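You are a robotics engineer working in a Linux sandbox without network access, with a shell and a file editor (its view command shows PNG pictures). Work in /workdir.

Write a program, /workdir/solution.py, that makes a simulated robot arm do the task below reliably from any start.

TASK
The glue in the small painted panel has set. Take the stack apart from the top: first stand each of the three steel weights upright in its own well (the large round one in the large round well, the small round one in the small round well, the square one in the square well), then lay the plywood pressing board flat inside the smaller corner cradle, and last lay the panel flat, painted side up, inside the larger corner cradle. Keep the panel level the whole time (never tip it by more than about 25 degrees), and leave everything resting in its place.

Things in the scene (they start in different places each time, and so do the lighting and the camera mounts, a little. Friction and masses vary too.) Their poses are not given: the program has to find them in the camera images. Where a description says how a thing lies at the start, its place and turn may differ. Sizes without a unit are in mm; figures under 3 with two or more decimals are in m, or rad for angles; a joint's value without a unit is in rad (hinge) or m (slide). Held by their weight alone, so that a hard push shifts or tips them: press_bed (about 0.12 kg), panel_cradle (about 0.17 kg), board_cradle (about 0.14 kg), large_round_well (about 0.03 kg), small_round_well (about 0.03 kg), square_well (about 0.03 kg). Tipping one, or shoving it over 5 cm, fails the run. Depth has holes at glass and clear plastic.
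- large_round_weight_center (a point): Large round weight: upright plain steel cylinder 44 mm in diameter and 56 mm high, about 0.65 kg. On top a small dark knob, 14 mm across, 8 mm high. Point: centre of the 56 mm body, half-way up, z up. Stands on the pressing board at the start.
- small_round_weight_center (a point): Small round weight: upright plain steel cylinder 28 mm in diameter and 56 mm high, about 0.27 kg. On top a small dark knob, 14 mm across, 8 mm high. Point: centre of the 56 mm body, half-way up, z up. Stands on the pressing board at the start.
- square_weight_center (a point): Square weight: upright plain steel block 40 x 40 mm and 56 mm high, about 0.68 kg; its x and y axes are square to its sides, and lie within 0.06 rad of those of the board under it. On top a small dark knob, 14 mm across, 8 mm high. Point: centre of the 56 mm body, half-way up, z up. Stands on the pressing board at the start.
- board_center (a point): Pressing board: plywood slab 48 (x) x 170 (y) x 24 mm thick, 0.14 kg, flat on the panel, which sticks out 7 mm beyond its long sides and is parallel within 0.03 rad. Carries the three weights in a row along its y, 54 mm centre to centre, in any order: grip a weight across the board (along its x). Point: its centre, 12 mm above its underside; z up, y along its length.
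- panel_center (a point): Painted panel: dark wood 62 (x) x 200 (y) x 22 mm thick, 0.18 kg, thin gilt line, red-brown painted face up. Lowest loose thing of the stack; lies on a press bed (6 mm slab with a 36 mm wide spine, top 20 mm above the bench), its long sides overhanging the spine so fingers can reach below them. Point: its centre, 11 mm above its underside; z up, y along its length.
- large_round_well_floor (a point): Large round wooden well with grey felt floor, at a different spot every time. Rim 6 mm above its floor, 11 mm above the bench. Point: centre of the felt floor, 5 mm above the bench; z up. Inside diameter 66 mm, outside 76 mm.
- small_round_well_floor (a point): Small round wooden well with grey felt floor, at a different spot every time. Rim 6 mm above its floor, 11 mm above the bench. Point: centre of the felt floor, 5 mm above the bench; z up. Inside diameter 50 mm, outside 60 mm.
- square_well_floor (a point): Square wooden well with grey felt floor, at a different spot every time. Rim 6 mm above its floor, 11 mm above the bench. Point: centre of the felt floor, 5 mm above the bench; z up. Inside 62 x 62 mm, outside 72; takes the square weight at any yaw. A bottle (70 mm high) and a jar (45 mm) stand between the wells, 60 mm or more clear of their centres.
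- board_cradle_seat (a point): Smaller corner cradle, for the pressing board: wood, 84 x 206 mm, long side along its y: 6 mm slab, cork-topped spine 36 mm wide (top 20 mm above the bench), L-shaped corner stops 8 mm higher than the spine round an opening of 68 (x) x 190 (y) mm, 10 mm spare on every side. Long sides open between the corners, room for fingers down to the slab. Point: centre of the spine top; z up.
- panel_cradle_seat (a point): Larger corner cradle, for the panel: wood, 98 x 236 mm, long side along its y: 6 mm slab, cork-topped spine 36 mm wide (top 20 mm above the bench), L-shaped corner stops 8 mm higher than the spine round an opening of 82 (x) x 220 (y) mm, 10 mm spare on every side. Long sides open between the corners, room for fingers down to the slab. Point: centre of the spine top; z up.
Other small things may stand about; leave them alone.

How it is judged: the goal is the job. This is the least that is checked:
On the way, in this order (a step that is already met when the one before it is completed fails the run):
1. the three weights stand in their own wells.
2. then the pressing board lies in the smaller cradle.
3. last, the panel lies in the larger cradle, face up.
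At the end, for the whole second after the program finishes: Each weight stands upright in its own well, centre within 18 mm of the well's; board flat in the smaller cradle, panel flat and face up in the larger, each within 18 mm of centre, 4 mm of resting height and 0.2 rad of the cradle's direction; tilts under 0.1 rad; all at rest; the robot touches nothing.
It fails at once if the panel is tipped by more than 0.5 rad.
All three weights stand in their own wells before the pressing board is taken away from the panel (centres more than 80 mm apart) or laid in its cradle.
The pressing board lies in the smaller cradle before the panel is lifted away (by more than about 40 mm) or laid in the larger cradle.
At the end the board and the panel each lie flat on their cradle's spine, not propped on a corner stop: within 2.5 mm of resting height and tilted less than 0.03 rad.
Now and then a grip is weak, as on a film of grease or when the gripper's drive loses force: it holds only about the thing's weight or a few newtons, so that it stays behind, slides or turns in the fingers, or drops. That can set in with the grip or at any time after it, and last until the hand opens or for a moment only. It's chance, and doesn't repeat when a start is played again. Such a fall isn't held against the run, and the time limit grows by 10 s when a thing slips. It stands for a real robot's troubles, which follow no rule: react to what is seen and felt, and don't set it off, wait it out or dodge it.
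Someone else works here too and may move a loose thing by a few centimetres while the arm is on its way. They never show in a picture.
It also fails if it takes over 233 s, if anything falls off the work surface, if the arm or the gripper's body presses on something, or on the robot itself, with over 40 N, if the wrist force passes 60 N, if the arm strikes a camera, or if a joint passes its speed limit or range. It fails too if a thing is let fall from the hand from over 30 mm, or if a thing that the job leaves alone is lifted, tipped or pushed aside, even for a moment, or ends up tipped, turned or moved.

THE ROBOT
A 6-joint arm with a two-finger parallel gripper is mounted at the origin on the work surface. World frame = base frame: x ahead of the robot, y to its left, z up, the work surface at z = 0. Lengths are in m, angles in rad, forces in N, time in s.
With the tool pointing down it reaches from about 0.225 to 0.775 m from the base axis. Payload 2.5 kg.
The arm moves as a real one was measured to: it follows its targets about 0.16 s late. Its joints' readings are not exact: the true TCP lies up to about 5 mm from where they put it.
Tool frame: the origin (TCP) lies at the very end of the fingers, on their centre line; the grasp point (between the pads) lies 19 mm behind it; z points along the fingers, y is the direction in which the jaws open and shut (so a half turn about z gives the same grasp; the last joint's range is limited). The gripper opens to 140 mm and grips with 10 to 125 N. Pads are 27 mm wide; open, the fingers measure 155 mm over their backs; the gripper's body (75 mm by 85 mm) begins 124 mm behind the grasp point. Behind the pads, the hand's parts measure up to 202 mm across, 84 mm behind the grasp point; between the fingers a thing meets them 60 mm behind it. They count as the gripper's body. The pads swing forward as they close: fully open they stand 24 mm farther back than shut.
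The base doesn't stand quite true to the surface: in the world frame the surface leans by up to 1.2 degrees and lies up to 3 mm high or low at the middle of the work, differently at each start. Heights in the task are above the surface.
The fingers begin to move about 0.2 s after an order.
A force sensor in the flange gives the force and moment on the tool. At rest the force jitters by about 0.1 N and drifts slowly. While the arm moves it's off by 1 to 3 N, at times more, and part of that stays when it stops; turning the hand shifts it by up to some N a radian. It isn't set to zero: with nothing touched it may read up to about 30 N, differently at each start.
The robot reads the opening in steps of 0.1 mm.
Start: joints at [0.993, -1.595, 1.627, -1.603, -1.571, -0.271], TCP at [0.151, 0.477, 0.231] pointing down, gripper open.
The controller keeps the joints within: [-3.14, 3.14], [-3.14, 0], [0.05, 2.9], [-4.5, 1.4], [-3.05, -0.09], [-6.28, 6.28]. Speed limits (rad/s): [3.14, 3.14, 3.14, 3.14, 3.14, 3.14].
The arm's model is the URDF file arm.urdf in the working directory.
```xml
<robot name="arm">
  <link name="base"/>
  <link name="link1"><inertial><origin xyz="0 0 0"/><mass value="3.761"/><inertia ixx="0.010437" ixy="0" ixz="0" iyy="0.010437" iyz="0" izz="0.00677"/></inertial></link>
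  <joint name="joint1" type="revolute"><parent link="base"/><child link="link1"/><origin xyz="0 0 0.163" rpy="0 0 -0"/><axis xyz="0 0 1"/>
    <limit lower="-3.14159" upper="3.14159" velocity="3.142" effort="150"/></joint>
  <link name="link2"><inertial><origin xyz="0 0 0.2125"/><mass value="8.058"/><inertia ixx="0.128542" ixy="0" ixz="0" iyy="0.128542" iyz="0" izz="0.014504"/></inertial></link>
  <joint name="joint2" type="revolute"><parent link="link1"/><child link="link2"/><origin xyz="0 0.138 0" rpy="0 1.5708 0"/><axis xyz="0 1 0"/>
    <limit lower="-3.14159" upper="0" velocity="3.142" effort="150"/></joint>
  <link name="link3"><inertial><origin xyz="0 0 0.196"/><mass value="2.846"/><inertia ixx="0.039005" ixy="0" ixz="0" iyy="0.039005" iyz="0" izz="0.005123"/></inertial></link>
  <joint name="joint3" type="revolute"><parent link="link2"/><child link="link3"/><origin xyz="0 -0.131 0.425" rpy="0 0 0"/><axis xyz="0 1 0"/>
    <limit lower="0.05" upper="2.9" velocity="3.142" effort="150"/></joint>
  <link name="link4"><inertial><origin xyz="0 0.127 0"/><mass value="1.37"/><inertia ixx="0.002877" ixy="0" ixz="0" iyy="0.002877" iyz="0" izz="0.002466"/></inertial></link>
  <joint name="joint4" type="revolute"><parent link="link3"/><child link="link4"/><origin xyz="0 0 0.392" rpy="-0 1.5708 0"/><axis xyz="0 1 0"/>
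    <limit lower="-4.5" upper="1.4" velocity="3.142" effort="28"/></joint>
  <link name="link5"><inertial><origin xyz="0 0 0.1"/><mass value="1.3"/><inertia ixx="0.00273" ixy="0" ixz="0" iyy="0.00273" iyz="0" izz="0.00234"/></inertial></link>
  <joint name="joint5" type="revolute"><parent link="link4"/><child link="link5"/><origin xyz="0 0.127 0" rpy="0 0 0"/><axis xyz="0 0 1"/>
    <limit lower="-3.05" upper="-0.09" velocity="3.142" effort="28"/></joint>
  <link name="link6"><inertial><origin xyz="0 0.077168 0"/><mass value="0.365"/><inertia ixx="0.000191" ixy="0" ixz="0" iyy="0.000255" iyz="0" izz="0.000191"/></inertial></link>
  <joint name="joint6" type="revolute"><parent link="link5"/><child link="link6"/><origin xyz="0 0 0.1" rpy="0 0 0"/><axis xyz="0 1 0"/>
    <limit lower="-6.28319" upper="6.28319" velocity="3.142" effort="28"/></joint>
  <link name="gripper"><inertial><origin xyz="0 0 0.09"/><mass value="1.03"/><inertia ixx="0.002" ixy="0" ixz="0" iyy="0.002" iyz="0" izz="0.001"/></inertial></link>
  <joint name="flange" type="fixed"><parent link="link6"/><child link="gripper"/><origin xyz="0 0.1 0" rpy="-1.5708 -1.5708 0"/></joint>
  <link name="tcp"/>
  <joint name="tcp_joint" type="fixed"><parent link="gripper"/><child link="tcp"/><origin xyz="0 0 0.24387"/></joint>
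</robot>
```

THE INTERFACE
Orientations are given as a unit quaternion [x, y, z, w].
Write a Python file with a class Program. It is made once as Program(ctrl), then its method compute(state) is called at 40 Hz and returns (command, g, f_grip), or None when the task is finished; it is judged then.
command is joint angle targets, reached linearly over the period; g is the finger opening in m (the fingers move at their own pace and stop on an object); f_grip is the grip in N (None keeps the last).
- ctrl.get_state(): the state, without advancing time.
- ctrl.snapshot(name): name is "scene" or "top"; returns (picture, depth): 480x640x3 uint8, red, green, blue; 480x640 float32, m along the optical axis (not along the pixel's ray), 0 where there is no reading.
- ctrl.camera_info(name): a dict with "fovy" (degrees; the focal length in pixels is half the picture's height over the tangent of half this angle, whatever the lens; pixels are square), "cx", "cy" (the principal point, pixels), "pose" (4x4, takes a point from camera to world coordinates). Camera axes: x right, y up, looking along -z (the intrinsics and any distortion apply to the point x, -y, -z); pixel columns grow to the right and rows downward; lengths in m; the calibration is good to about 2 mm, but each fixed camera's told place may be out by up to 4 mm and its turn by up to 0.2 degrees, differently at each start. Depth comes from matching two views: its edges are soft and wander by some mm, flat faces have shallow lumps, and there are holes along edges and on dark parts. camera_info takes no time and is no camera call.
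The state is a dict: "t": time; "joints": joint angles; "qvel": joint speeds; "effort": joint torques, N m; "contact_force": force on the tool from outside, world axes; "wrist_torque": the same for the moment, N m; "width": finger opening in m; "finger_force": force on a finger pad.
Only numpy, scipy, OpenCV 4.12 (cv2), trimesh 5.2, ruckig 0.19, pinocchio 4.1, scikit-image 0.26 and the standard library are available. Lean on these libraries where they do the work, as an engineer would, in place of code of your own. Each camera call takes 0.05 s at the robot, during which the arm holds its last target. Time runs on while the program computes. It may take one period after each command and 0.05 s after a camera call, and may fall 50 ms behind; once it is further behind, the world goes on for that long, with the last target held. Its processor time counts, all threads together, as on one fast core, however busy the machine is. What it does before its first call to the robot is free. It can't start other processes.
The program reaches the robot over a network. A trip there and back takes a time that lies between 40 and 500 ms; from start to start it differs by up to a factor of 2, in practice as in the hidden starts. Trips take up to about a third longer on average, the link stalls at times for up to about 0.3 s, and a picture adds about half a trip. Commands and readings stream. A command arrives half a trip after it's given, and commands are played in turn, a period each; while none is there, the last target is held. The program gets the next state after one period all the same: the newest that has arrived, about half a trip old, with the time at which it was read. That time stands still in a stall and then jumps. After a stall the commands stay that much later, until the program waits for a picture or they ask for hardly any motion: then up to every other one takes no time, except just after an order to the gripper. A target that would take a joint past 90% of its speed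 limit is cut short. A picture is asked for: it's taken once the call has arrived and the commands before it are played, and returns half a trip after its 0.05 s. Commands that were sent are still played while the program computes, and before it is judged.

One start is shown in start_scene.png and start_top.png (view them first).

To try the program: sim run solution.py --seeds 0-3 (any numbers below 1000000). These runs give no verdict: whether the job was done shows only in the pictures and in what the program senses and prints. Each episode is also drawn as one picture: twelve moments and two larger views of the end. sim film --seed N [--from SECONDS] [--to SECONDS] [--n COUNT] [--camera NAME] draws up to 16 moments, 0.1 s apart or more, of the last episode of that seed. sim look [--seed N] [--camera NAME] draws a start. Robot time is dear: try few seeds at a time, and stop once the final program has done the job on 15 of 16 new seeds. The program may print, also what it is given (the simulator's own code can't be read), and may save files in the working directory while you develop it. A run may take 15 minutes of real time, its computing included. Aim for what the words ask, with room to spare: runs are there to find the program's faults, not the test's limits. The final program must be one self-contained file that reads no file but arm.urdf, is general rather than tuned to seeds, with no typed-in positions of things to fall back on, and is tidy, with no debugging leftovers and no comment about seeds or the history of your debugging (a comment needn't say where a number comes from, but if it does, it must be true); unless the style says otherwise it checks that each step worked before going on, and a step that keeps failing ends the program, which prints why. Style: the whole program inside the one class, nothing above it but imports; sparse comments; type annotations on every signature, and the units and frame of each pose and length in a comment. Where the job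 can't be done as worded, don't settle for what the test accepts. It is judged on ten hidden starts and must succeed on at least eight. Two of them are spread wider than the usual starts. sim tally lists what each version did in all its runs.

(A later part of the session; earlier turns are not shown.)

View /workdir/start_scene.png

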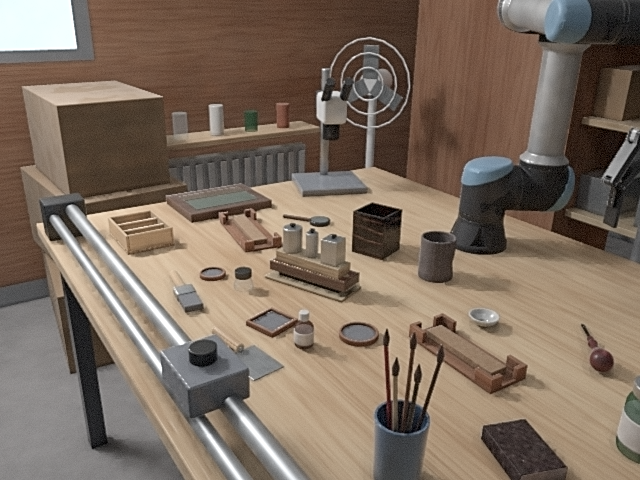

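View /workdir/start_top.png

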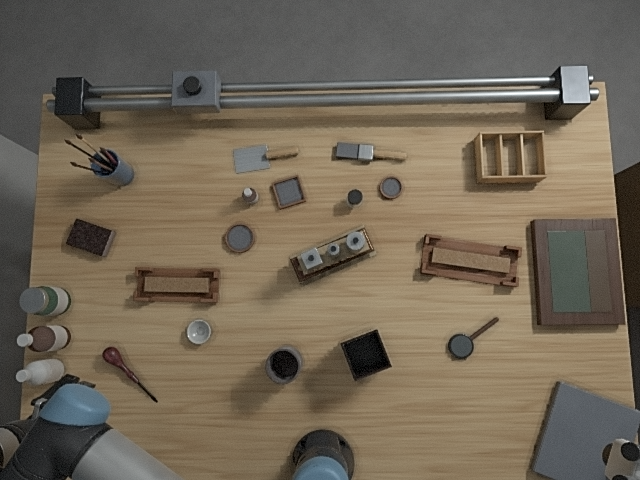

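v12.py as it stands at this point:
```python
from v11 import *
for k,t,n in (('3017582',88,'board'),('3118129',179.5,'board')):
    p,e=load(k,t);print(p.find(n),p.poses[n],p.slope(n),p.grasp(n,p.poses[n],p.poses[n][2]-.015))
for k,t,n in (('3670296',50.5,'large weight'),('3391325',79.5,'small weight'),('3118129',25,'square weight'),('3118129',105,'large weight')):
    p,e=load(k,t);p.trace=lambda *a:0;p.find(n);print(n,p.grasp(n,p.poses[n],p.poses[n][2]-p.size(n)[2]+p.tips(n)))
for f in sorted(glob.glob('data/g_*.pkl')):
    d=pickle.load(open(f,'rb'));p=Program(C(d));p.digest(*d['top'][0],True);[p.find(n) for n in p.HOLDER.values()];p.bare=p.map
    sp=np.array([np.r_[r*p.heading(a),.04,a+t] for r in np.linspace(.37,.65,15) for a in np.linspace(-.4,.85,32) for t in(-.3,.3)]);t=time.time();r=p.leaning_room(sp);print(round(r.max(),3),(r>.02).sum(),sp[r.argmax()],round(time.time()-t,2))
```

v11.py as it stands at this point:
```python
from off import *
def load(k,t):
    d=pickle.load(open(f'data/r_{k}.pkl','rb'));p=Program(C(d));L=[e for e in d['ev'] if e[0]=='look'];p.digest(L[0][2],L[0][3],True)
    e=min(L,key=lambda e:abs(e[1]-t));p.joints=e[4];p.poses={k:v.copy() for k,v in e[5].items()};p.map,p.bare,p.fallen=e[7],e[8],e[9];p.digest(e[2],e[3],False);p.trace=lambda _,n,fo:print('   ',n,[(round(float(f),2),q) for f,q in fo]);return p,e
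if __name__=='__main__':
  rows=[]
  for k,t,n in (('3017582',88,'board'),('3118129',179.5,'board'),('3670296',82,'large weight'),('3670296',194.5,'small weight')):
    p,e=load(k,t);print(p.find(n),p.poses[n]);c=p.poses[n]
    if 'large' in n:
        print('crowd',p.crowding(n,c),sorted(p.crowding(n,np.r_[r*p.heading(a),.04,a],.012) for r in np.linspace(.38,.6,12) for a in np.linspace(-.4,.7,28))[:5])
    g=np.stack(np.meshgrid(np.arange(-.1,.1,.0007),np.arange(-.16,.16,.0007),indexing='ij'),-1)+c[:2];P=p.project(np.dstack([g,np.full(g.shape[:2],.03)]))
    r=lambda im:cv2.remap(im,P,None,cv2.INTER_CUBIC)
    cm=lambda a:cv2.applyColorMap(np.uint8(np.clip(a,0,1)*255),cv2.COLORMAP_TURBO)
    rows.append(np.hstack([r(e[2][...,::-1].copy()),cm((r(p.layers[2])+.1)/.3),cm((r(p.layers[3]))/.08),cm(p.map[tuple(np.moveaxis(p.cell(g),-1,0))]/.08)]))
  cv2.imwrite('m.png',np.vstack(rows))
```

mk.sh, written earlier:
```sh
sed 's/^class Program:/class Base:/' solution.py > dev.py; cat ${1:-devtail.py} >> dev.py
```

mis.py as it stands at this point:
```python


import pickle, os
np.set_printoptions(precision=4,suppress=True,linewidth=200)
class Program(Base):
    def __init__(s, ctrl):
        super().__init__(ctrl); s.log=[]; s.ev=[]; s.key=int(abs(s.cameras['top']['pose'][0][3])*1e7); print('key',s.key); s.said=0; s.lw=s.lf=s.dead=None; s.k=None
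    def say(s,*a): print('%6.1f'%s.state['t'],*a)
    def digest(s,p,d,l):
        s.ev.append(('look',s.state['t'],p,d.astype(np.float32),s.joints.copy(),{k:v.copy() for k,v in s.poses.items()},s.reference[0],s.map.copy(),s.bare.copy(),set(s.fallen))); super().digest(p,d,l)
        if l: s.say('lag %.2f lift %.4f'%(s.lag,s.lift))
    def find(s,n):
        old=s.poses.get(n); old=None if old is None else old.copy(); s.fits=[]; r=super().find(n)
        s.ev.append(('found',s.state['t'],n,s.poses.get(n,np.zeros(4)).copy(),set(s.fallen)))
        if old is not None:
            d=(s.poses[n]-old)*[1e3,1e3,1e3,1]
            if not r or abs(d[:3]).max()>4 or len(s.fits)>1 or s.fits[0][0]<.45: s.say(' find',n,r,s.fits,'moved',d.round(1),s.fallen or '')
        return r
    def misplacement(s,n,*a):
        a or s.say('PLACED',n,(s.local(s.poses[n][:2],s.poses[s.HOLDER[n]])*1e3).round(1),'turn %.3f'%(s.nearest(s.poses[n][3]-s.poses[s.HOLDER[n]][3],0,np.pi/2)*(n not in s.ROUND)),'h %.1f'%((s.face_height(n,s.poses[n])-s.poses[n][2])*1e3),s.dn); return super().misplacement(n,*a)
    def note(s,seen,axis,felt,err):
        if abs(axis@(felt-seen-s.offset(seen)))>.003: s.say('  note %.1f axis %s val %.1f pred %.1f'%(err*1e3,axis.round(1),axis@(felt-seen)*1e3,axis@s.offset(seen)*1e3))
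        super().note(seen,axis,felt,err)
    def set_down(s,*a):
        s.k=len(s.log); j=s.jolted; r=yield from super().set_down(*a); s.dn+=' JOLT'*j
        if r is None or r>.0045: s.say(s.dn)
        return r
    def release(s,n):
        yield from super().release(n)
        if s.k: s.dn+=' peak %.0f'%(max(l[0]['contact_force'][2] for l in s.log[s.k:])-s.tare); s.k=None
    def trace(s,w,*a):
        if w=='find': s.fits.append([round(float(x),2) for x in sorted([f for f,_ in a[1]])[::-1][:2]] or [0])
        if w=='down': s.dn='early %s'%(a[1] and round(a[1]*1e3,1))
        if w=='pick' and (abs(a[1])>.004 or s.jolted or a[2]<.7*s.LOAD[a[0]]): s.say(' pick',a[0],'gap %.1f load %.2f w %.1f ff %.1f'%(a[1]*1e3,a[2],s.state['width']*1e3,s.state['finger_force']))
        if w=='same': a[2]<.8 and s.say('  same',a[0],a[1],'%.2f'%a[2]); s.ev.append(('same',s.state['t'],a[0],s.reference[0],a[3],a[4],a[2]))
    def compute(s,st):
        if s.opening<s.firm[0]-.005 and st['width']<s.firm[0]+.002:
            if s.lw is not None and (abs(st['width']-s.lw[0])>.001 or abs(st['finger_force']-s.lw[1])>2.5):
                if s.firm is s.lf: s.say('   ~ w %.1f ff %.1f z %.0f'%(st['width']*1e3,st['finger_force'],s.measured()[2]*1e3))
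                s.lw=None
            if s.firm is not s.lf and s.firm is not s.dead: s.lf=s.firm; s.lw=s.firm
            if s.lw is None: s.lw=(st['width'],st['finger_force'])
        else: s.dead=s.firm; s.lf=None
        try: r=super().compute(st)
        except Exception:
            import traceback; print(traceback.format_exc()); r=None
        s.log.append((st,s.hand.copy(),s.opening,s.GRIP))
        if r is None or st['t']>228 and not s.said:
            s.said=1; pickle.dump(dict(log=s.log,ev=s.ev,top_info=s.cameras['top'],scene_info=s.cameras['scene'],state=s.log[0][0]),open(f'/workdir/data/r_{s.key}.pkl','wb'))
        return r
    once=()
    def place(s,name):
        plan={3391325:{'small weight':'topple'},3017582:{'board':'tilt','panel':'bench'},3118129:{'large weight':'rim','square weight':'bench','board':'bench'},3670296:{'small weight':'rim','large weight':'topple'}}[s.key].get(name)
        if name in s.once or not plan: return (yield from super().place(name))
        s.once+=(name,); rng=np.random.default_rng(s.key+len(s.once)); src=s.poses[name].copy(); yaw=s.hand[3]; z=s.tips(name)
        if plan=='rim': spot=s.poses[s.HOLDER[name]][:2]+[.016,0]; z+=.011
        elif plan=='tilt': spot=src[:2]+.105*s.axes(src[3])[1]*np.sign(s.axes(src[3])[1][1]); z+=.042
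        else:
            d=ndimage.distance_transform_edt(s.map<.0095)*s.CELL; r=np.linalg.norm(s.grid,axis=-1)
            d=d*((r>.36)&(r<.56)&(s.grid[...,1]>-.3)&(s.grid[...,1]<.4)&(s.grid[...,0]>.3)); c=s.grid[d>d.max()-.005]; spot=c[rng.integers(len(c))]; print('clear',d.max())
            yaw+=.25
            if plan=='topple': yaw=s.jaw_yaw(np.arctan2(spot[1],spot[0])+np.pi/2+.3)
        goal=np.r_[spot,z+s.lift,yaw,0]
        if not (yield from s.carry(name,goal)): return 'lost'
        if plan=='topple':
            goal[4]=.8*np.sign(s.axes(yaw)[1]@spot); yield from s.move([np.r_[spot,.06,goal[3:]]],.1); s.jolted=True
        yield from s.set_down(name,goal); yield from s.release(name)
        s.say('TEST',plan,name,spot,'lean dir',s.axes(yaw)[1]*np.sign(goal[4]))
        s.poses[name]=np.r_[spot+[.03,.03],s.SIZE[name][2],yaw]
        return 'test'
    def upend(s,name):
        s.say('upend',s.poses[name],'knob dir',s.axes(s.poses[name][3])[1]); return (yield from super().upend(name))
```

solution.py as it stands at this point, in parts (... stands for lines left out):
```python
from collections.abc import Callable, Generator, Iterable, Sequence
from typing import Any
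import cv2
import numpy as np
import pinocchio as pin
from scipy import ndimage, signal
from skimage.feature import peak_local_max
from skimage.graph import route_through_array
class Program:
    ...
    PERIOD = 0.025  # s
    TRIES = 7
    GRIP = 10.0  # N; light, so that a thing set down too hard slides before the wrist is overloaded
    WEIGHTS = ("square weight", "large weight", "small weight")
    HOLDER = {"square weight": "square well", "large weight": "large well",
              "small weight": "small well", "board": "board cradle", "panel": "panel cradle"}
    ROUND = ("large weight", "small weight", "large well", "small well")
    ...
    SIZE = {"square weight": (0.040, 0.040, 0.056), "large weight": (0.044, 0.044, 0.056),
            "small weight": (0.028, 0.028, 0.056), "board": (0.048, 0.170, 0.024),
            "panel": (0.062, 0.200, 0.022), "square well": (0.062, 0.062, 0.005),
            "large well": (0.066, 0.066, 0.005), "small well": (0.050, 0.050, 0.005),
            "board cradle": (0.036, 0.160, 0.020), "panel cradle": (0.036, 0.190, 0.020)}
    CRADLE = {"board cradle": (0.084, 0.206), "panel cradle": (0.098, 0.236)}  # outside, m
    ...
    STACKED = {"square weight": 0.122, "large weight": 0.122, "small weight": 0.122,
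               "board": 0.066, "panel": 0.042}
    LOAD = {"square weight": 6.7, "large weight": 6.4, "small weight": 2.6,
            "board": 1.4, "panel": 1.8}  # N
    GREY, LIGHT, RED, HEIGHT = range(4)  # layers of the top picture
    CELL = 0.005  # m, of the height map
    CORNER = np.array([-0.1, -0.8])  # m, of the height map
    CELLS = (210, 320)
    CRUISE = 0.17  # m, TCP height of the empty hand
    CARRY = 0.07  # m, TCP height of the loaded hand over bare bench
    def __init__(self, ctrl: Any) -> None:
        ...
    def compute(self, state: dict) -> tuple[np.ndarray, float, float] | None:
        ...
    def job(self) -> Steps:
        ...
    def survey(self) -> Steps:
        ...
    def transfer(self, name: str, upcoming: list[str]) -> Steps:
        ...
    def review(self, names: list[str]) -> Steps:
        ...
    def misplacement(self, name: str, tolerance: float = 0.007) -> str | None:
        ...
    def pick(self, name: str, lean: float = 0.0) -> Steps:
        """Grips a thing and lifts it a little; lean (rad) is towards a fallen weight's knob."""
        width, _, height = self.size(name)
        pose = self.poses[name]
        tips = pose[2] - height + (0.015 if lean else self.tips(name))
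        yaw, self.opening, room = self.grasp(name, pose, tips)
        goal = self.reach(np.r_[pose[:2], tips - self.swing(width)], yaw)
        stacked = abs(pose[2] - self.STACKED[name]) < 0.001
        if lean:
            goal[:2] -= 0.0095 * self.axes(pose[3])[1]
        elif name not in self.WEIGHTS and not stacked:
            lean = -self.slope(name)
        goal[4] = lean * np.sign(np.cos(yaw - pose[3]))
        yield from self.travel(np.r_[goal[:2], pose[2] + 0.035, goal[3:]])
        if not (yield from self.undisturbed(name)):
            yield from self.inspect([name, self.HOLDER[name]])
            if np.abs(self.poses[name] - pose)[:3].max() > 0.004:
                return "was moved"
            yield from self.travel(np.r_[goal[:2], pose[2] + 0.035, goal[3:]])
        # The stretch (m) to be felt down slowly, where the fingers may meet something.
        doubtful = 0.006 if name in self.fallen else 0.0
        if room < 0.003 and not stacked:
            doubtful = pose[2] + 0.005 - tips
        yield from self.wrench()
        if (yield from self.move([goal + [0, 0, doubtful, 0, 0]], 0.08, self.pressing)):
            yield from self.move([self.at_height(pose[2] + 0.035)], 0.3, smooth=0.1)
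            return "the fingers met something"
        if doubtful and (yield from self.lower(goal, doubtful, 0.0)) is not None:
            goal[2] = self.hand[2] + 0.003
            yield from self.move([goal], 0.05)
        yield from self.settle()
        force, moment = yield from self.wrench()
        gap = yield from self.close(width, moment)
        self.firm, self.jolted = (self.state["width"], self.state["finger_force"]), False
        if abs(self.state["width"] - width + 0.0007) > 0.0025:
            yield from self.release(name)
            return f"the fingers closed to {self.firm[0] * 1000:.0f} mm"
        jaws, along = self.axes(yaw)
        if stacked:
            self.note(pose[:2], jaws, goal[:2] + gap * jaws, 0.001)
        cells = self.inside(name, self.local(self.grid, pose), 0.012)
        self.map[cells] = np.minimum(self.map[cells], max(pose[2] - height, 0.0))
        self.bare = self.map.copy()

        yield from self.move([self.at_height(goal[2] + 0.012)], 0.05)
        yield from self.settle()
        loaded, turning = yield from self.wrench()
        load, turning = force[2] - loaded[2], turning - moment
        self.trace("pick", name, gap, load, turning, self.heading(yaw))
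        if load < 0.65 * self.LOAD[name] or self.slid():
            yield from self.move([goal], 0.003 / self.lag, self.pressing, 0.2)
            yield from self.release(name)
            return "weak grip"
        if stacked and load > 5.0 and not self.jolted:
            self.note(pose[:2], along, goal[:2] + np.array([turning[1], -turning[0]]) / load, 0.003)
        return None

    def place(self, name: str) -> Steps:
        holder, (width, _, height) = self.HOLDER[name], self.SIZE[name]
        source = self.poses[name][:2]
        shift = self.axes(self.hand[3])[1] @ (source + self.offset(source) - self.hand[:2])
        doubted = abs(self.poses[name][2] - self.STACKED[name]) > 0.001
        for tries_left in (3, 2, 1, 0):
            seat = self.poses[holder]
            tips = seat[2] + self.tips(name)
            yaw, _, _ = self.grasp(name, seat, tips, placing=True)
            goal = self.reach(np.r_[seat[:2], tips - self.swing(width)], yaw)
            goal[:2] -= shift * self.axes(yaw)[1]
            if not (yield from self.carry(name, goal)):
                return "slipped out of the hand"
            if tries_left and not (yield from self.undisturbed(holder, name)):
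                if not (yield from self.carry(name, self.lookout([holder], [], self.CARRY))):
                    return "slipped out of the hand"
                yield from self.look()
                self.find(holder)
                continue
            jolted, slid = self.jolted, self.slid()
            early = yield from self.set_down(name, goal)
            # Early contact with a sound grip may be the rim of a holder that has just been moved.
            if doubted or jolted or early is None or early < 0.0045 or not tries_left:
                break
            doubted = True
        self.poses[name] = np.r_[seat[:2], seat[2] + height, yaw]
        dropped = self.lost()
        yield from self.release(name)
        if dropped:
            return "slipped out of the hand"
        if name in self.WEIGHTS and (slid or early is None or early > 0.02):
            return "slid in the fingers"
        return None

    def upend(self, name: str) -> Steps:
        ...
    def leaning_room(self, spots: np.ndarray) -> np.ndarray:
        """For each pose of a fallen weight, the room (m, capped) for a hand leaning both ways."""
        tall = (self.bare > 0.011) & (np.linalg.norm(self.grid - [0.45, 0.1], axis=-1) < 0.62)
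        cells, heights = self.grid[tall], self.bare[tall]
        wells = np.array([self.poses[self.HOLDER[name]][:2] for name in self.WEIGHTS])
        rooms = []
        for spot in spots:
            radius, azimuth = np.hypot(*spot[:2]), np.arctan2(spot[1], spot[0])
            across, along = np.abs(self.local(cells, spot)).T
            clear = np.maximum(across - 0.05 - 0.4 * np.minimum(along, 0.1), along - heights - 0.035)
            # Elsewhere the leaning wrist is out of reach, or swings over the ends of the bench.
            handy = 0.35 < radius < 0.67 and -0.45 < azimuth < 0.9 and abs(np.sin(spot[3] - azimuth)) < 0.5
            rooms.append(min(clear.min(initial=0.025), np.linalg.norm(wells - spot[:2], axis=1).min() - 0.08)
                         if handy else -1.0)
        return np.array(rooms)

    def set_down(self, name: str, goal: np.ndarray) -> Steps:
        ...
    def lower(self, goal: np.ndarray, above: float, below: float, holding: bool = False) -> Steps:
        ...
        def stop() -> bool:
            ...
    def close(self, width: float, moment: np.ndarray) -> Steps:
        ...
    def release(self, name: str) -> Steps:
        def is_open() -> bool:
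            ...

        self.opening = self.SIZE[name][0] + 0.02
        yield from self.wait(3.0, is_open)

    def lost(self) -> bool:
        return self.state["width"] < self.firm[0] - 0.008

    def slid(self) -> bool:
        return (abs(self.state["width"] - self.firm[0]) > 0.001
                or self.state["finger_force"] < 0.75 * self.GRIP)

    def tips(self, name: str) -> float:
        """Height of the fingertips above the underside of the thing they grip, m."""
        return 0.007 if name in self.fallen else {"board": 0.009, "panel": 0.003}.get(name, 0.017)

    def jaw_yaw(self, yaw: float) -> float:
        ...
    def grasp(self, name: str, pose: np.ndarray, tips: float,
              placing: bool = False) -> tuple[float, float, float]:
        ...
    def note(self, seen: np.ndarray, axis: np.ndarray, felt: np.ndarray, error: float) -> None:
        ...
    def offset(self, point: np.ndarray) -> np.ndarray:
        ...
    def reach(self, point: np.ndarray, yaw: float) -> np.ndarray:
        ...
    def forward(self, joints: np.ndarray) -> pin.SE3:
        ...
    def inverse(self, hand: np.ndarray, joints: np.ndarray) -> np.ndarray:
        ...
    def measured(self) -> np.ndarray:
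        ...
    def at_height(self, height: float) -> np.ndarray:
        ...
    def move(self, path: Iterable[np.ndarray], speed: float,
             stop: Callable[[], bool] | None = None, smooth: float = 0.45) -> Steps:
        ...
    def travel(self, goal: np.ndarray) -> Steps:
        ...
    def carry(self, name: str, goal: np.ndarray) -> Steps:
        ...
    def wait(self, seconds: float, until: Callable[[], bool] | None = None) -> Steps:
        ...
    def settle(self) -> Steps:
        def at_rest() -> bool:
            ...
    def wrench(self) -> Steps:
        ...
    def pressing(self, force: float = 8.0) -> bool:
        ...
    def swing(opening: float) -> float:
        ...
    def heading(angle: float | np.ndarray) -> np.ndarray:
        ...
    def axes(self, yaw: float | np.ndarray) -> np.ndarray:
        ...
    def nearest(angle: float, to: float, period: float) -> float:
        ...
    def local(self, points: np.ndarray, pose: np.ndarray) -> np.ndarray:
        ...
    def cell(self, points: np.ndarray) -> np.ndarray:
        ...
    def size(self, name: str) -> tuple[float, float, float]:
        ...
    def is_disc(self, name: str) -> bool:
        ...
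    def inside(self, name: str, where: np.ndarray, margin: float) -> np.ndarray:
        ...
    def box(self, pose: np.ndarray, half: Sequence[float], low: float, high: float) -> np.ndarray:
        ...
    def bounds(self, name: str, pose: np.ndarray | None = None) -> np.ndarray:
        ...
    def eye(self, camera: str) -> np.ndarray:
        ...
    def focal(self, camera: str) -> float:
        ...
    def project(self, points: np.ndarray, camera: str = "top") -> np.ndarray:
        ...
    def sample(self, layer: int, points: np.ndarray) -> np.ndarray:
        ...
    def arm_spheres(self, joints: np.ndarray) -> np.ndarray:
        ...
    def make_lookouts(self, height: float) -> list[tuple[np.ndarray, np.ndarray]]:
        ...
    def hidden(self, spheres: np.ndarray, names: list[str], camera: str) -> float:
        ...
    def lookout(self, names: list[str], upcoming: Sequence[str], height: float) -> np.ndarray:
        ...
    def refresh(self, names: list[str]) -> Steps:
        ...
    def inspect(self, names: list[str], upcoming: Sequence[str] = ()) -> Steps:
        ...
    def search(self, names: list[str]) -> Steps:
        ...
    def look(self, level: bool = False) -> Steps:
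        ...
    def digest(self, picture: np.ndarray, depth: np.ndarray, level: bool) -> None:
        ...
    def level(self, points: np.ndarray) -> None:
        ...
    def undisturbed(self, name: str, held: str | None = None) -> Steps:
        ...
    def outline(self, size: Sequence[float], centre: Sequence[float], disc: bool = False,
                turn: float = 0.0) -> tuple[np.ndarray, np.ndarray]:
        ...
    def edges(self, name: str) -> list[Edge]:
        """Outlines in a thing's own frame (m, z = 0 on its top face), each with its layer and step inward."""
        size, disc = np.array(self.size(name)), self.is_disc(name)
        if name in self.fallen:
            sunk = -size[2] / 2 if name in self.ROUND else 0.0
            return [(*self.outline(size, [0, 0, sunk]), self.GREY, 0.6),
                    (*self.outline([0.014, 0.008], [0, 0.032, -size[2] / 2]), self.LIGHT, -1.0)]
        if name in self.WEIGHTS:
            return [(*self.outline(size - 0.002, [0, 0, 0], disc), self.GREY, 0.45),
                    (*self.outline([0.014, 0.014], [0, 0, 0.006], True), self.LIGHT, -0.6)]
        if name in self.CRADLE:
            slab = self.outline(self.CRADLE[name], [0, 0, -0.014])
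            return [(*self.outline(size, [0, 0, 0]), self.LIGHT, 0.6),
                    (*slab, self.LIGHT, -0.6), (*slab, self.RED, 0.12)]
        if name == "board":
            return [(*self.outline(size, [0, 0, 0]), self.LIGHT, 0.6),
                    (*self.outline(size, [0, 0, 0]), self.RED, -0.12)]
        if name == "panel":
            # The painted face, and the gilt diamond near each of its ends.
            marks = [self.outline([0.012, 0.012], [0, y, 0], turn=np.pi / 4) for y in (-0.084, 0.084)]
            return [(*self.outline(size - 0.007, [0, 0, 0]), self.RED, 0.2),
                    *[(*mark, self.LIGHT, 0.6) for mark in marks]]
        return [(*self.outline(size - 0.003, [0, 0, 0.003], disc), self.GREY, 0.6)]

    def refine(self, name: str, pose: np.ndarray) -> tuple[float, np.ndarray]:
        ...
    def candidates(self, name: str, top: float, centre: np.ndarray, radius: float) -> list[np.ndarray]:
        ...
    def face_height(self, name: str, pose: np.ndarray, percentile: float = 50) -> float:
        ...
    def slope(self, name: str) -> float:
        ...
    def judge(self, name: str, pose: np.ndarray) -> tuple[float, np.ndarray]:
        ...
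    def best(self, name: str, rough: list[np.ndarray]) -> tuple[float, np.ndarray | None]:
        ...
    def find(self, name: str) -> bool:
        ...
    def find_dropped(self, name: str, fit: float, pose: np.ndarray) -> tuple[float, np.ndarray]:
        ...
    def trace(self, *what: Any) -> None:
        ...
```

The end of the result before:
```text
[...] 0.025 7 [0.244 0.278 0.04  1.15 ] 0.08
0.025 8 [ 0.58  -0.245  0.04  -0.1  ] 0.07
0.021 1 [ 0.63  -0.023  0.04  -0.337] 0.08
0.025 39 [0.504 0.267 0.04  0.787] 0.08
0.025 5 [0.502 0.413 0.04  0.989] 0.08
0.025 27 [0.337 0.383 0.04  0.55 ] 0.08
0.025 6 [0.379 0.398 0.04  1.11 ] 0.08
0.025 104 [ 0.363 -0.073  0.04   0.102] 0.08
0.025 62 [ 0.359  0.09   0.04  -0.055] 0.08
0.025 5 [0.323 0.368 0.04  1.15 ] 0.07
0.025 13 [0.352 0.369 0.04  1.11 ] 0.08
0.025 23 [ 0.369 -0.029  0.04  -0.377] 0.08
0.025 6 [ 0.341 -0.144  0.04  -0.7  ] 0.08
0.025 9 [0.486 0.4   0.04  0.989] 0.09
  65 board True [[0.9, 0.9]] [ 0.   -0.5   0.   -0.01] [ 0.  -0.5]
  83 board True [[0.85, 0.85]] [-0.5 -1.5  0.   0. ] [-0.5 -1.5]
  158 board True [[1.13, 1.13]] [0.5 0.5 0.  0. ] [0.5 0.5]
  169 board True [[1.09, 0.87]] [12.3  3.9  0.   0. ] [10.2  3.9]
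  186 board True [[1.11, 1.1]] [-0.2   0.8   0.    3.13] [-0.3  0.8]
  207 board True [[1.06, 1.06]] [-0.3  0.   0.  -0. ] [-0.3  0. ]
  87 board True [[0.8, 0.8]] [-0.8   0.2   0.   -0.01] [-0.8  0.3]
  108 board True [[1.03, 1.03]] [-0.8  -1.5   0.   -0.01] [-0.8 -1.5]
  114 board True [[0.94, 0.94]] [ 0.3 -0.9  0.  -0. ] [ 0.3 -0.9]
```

```bash
cd /workdir; python - <<'E'
s=open('solution.py').read()
a="handy = 0.35 < radius < 0.67 and -0.45 < azimuth < 0.9 and abs(np.sin(spot[3] - azimuth)) < 0.5"
assert a in s
s=s.replace(a,"handy = (0.35 < radius < 0.67 and -0.45 < azimuth < 0.9 and spot[1] < 0.39\n                     and abs(np.sin(spot[3] - azimuth)) < 0.5)")
open('solution.py','w').write(s)
E
python v12.py | tail -16 | cut -d' ' -f1,2 | paste -s; sh mk.sh mis.py; sim run dev.py --seeds 7;  sim run dev.py --seeds 10
```

```text
0.025 64	0.015 0	0.025 4	0.025 7	0.021 1	0.025 33	0.024 4	0.025 17	0.024 1	0.025 90	0.025 62	0.025 5	0.025 8	0.025 23	0.025 6	0.014 0
seed 7: ran (140.57 s, 2.41 s of it while the program computed)
  peaks (forces smoothed over 0.04 s; joint_speed as a share of its limit): {'wrist_N': 36.23, 'joint_speed': 0.35}
  printed:
    key 3017582
       0.0 lag 0.64 lift -0.0009
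      27.3 PLACED square weight [0.6 3.5] turn 0.040 h 2.7 early 0.8 peak 16
      27.3   note 1.2 axis [ 1.  -0.3] val 0.9 pred -2.6
      47.5 PLACED large weight [-0.3  1.2] turn -0.000 h 0.8 early 0.5 peak 27
      67.8 PLACED small weight [-0.5  0.7] turn -0.000 h -1.3 early 0.3 peak 18
      67.8  find square well True [[0.36]] moved [0. 0. 0. 0.] 
      81.4 TEST tilt board [ 0.4284 -0.1469] lean dir [0. 0.]
      84.0  find board True [[-0.2, -1.75], [0.18]] moved [-16.5   1.6  27.2   3.2] 
    board: test
     101.9  find board True [[1.04, 1.04]] moved [-0.3 -5.   0.   3.1] 
     101.9 PLACED board [-0.1  5. ] turn -0.001 h 0.3 early 0.0 peak 25
    clear 0.14080127840328724
     118.0 TEST bench panel [0.365 0.015] lean dir [0. 0.]
     120.8  find panel True [[0.56, -0.09]] moved [-27.8 -31.1   0.   -0. ] 
    panel: test
     138.6 PLACED panel [-0.  -0.3] turn 0.000 h 0.4 early 0.7 peak 27
     138.6  find large well True [[0.43]] moved [0. 0. 0. 0.] 
    Done: the weights, the board and the panel are in their places.
seed 7 drawn, picture: /workdir/pics/film_42_7.png
1 run
seed 10: ran (152.09 s, 1.58 s of it while the program computed)
  peaks (forces smoothed over 0.04 s; joint_speed as a share of its limit): {'wrist_N': 21.63, 'joint_speed': 0.42}
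  printed:
    key 3670296
       0.1 lag 0.59 lift -0.0034
      11.1   note 3.0 axis [0.2 1. ] val -3.7 pred -0.0
      24.8 PLACED square weight [0.3 2. ] turn 0.003 h -0.2 early 0.1 peak 15
      32.4  pick large weight gap -0.6 load 1.61 w 43.5 ff 10.0
      34.7    ~ w 43.5 ff 12.4 z 81
    large weight: weak grip
    clear 0.11335784048754635
      59.4 early 5.8 JOLT
      60.0 TEST topple large weight [ 0.335 -0.135] lean dir [ 0.9966 -0.083 ]
      63.4  find large weight True [[-1.59], [0], [0.47, 0.32]] moved [  7.2 -29.7 -16.1   6.3] {'large weight'}
    large weight: test
      63.4 upend [ 0.3722 -0.1347  0.0399  4.6327] knob dir [ 0.9968 -0.0796]
      85.6  find large weight True [[0.5, 0.5], [0], [0.5, 0.28]] moved [-3.5  2.2  0.  -0.1] {'large weight'}
    large weight: fell over; moved to a clear spot
      85.6 upend [ 0.3428 -0.128   0.044   5.5264] knob dir [0.6866 0.727 ]
      95.7    ~ w 44.1 ff 10.2 z 12
      96.4  pick large weight gap 5.8 load 7.62 w 44.1 ff 10.2
     103.0  find large weight True [[0.49, 0.49], [0], [0.49, 0.22]] moved [-3.5  3.5  0.  -0.1] {'large weight'}
    large weight: weak grip
     103.0 upend [ 0.3393 -0.1245  0.044   5.4621] knob dir [0.7319 0.6814]
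     113.2    ~ w 44.4 ff 9.7 z 12
     113.9  pick large weight gap 3.9 load 7.99 w 44.1 ff 10.0
     120.5  find large weight True [[0.43, 0.43], [0], [0.43, 0.24]] moved [-2.8  4.5  0.  -0.1] {'large weight'}
    large weight: weak grip
     120.5 upend [ 0.3365 -0.12    0.044   5.3442] knob dir [0.8069 0.5906]
     133.3  find large weight True [[0.4, 0.4], [0.3], [0.4, 0.22]] moved [ 3.9 -3.9  0.   0.2] {'large weight'}
    large weight: the fingers closed to 46 mm
     133.3 upend [ 0.3404 -0.1239  0.044   5.5835] knob dir [0.644 0.765]
     143.4    ~ w 44.4 ff 9.9 z 11
     144.1  pick large weight gap -5.9 load 7.40 w 44.1 ff 10.1
     150.5  find large weight True [[0.41, 0.41], [0], [0.41, 0.23]] moved [-2.8  2.8  0.  -0.1] {'large weight'}
    large weight: weak grip
    Stopped: the large weight is not in the large well after 7 tries
seed 10 drawn, picture: /workdir/pics/film_43_10.png
1 run
```

```bash
cd /workdir; cat > v13.py <<'E'
from v11 import *
rows=[]
for k,t,n in [('3670296',t,'large weight') for t in (63,85,102.5,120,133,150)]+[('3391325',t,'small weight') for t in (80,103)]+[('3247292',28,'square weight'),('3247292',123,'large weight')]:
    p,e=load(k,t);p.trace=lambda *a:0;p.find(n);c=p.poses[n];print(p.best(n,[c]),p.judge(n,c+[0,0,0,np.pi])[0])
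    im=draw(p,e[2],[n],9);u,v=np.int32(p.project(c[:3]*[1,1,.5])*9)
    rows.append(im[v-180:v+180,u-180:u+180])
cv2.imwrite('m.png',np.vstack([np.hstack(rows[:5]),np.hstack(rows[5:])]))
E
python v13.py
```

View /workdir/m.png

```text
(np.float64(0.46502435207366943), array([ 0.372, -0.135,  0.04 ,  4.633])) 0.3242238759994507
(np.float64(0.5030878633260727), array([ 0.343, -0.128,  0.044,  5.526])) 0.28375333547592163
(np.float64(0.48866966366767883), array([ 0.339, -0.125,  0.044,  5.462])) 0.25272275507450104
(np.float64(0.4278165102005005), array([ 0.337, -0.12 ,  0.044,  5.344])) 0.2562628835439682
(np.float64(0.397139772772789), array([ 0.34 , -0.124,  0.044,  5.584])) 0.23262209072709084
(np.float64(0.4103086441755295), array([ 0.338, -0.121,  0.044,  5.441])) 0.2491064965724945
(np.float64(0.6357953548431396), array([0.347, 0.424, 0.025, 5.963])) 0.3638647645711899
(np.float64(0.543660506606102), array([0.369, 0.31 , 0.028, 0.753])) 0.32977344840765
(np.float64(0.665417492389679), array([0.503, 0.283, 0.04 , 4.035])) 0.37531688436865807
(np.float64(0.5531370043754578), array([0.483, 0.354, 0.041, 0.591])) 0.30190612375736237
```

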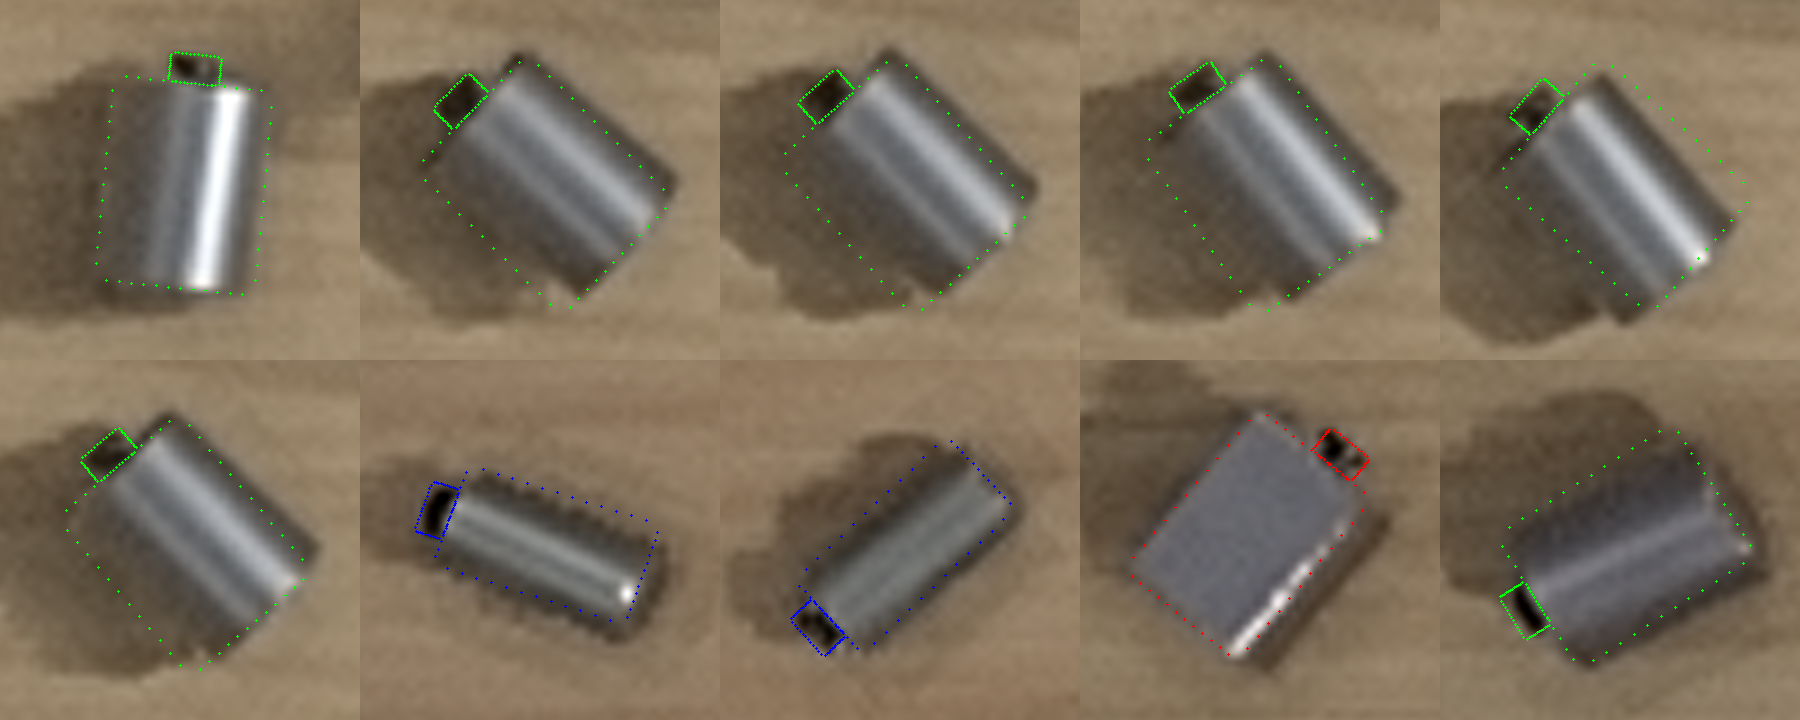

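```bash
cd /workdir; python - <<'E'
s=open('solution.py').read()
def R(a,b):
    global s
    assert s.count(a)==1,(a,s.count(a)); s=s.replace(a,b)
R('''            sunk = -size[2] / 2 if name in self.ROUND else 0.0
            return [(*self.outline(size, [0, 0, sunk]), self.GREY, 0.6),''','''            # A cylinder's flanks mirror the bench; only the band along its top looks grey.
            band = 0.7 if name in self.ROUND else 1.0
            return [(*self.outline(size * [band, 1, 1], [0, 0, (band - 1) * size[2]]), self.GREY, 0.5),''')
R('''    def slid(self) -> bool:
        return (abs(self.state["width"] - self.firm[0]) > 0.001
''','''    def slid(self, name: str) -> bool:
        """Whether the thing hangs at the very tips of the fingers, or their drive has gone slack."""
        return (self.state["width"] < self.SIZE[name][0] - 0.0018
''')
s=s.replace("self.slid()","self.slid(name)")
R('''if abs(self.state["width"] - width + 0.0007) > 0.0025:''','''if not -0.003 < self.firm[0] - width < (0.002 if stacked else 0.006):''')
open('solution.py','w').write(s)
E
python v13.py; sed -i "s/3670296:{'small weight':'rim',/3670296:{'small weight':'rim',/" mis.py; sh mk.sh mis.py; sim run dev.py --seeds 10
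```

View /workdir/m.png

```text
(np.float64(0.5738677531480789), array([ 0.372, -0.136,  0.04 ,  4.626])) 0.4537995234131813
(np.float64(0.6355515718460083), array([ 0.347, -0.131,  0.044,  5.651])) 0.3516271784901619
(np.float64(0.6281851828098297), array([ 0.343, -0.128,  0.044,  5.58 ])) 0.34595142491161823
(np.float64(0.5813703089952469), array([ 0.34 , -0.125,  0.044,  5.494])) 0.3557850709185004
(np.float64(0.5601261556148529), array([ 0.337, -0.122,  0.044,  5.476])) 0.3505304877180606
(np.float64(0.5538686364889145), array([ 0.341, -0.125,  0.044,  5.559])) 0.34699386777356267
(np.float64(0.7879719138145447), array([0.344, 0.424, 0.025, 5.892])) 0.5331814512610435
(np.float64(0.7179452776908875), array([0.367, 0.308, 0.028, 6.933])) 0.47464602068066597
(np.float64(0.7221035063266754), array([0.503, 0.283, 0.04 , 4.035])) 0.4317787243053317
(np.float64(0.6613405644893646), array([0.478, 0.35 , 0.041, 0.391])) 0.43305429071187973
seed 10: stopped at 253.01 s: out of time (253.01 s, 2.19 s of it while the program computed)
  peaks (forces smoothed over 0.04 s; joint_speed as a share of its limit): {'wrist_N': 25.34, 'joint_speed': 0.53}
  printed:
    key 3670296
       0.1 lag 0.59 lift -0.0034
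      11.6   note 3.0 axis [0.2 1. ] val -4.2 pred -0.0
      25.2 PLACED square weight [0.3 2. ] turn -0.012 h -0.1 early 0.0 peak 16
    clear 0.11401754250991379
      47.0 early 6.0 JOLT
      47.6 TEST topple large weight [ 0.335 -0.135] lean dir [ 0.9966 -0.083 ]
      51.0  find large weight True [[-1.62], [0], [0.59, 0.43]] moved [  7.3 -31.3 -16.2   6.3] {'large weight'}
    large weight: test
      51.0 upend [ 0.3723 -0.1363  0.0398  4.6434] knob dir [ 0.9976 -0.0689]
      72.9  find large weight True [[0.61, 0.61], [0], [0.61, 0.33]] moved [ 0.  -1.2  0.   0. ] {'large weight'}
    large weight: fell over; moved to a clear spot
      72.9 upend [ 0.3463 -0.1314  0.044   5.6414] knob dir [0.5987 0.801 ]
      95.7  find large weight True [[0.66, -2.96]] moved [-11.2 -16.1   0.    0. ] 
    large weight: stood up again
     116.2 PLACED large weight [0.5 2.7] turn -0.000 h 1.0 early 2.3 peak 21
     123.9  pick small weight gap 1.0 load 1.50 w 27.4 ff 9.8
     126.4    ~ w 27.4 ff 12.4 z 81
    small weight: weak grip
     149.0 TEST rim small weight [0.643  0.2653] lean dir [-0. -0.]
     151.9  find small weight True [[0.34, -4.94], [0.56], [0.21, -4.04]] moved [-48.  -31.5   8.    0. ] 
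     151.9  find small well True [[-0.27, -0.3]] moved [0. 0. 0. 0.] 
    small weight: test
     160.9  pick small weight gap 9.8 load 3.12 w 27.4 ff 9.9
     163.6   same small well 1078 0.61
     172.4  find small weight True [[0.65, 0.65]] moved [8.8 4.  0.  0. ] 
     172.4  find small well True [[0.04, 0.04]] moved [0. 0. 0. 0.] 
     172.4 PLACED small weight [8.8 4. ] turn 0.000 h 3.2 early 3.2 peak 14
    small weight: 10 mm off its place
     192.6   same small well 1077 0.66
     202.4 PLACED small weight [-1.5  1.2] turn -0.000 h 4.0 early 0.1 peak 20
     208.6    ~ w 47.7 ff 7.0 z 46
     209.0    ~ w 47.8 ff 4.5 z 46
     209.9  pick board gap 0.0 load 1.16 w 47.7 ff 4.5
    board: weak grip
     236.5  find board cradle True [[0.38]] moved [0. 0. 0. 0.] 
     236.5 PLACED board [-0.3 -0.8] turn 0.006 h 0.1 early -1.2 peak 26
seed 10 drawn, picture: /workdir/pics/film_44_10.png
1 run
```

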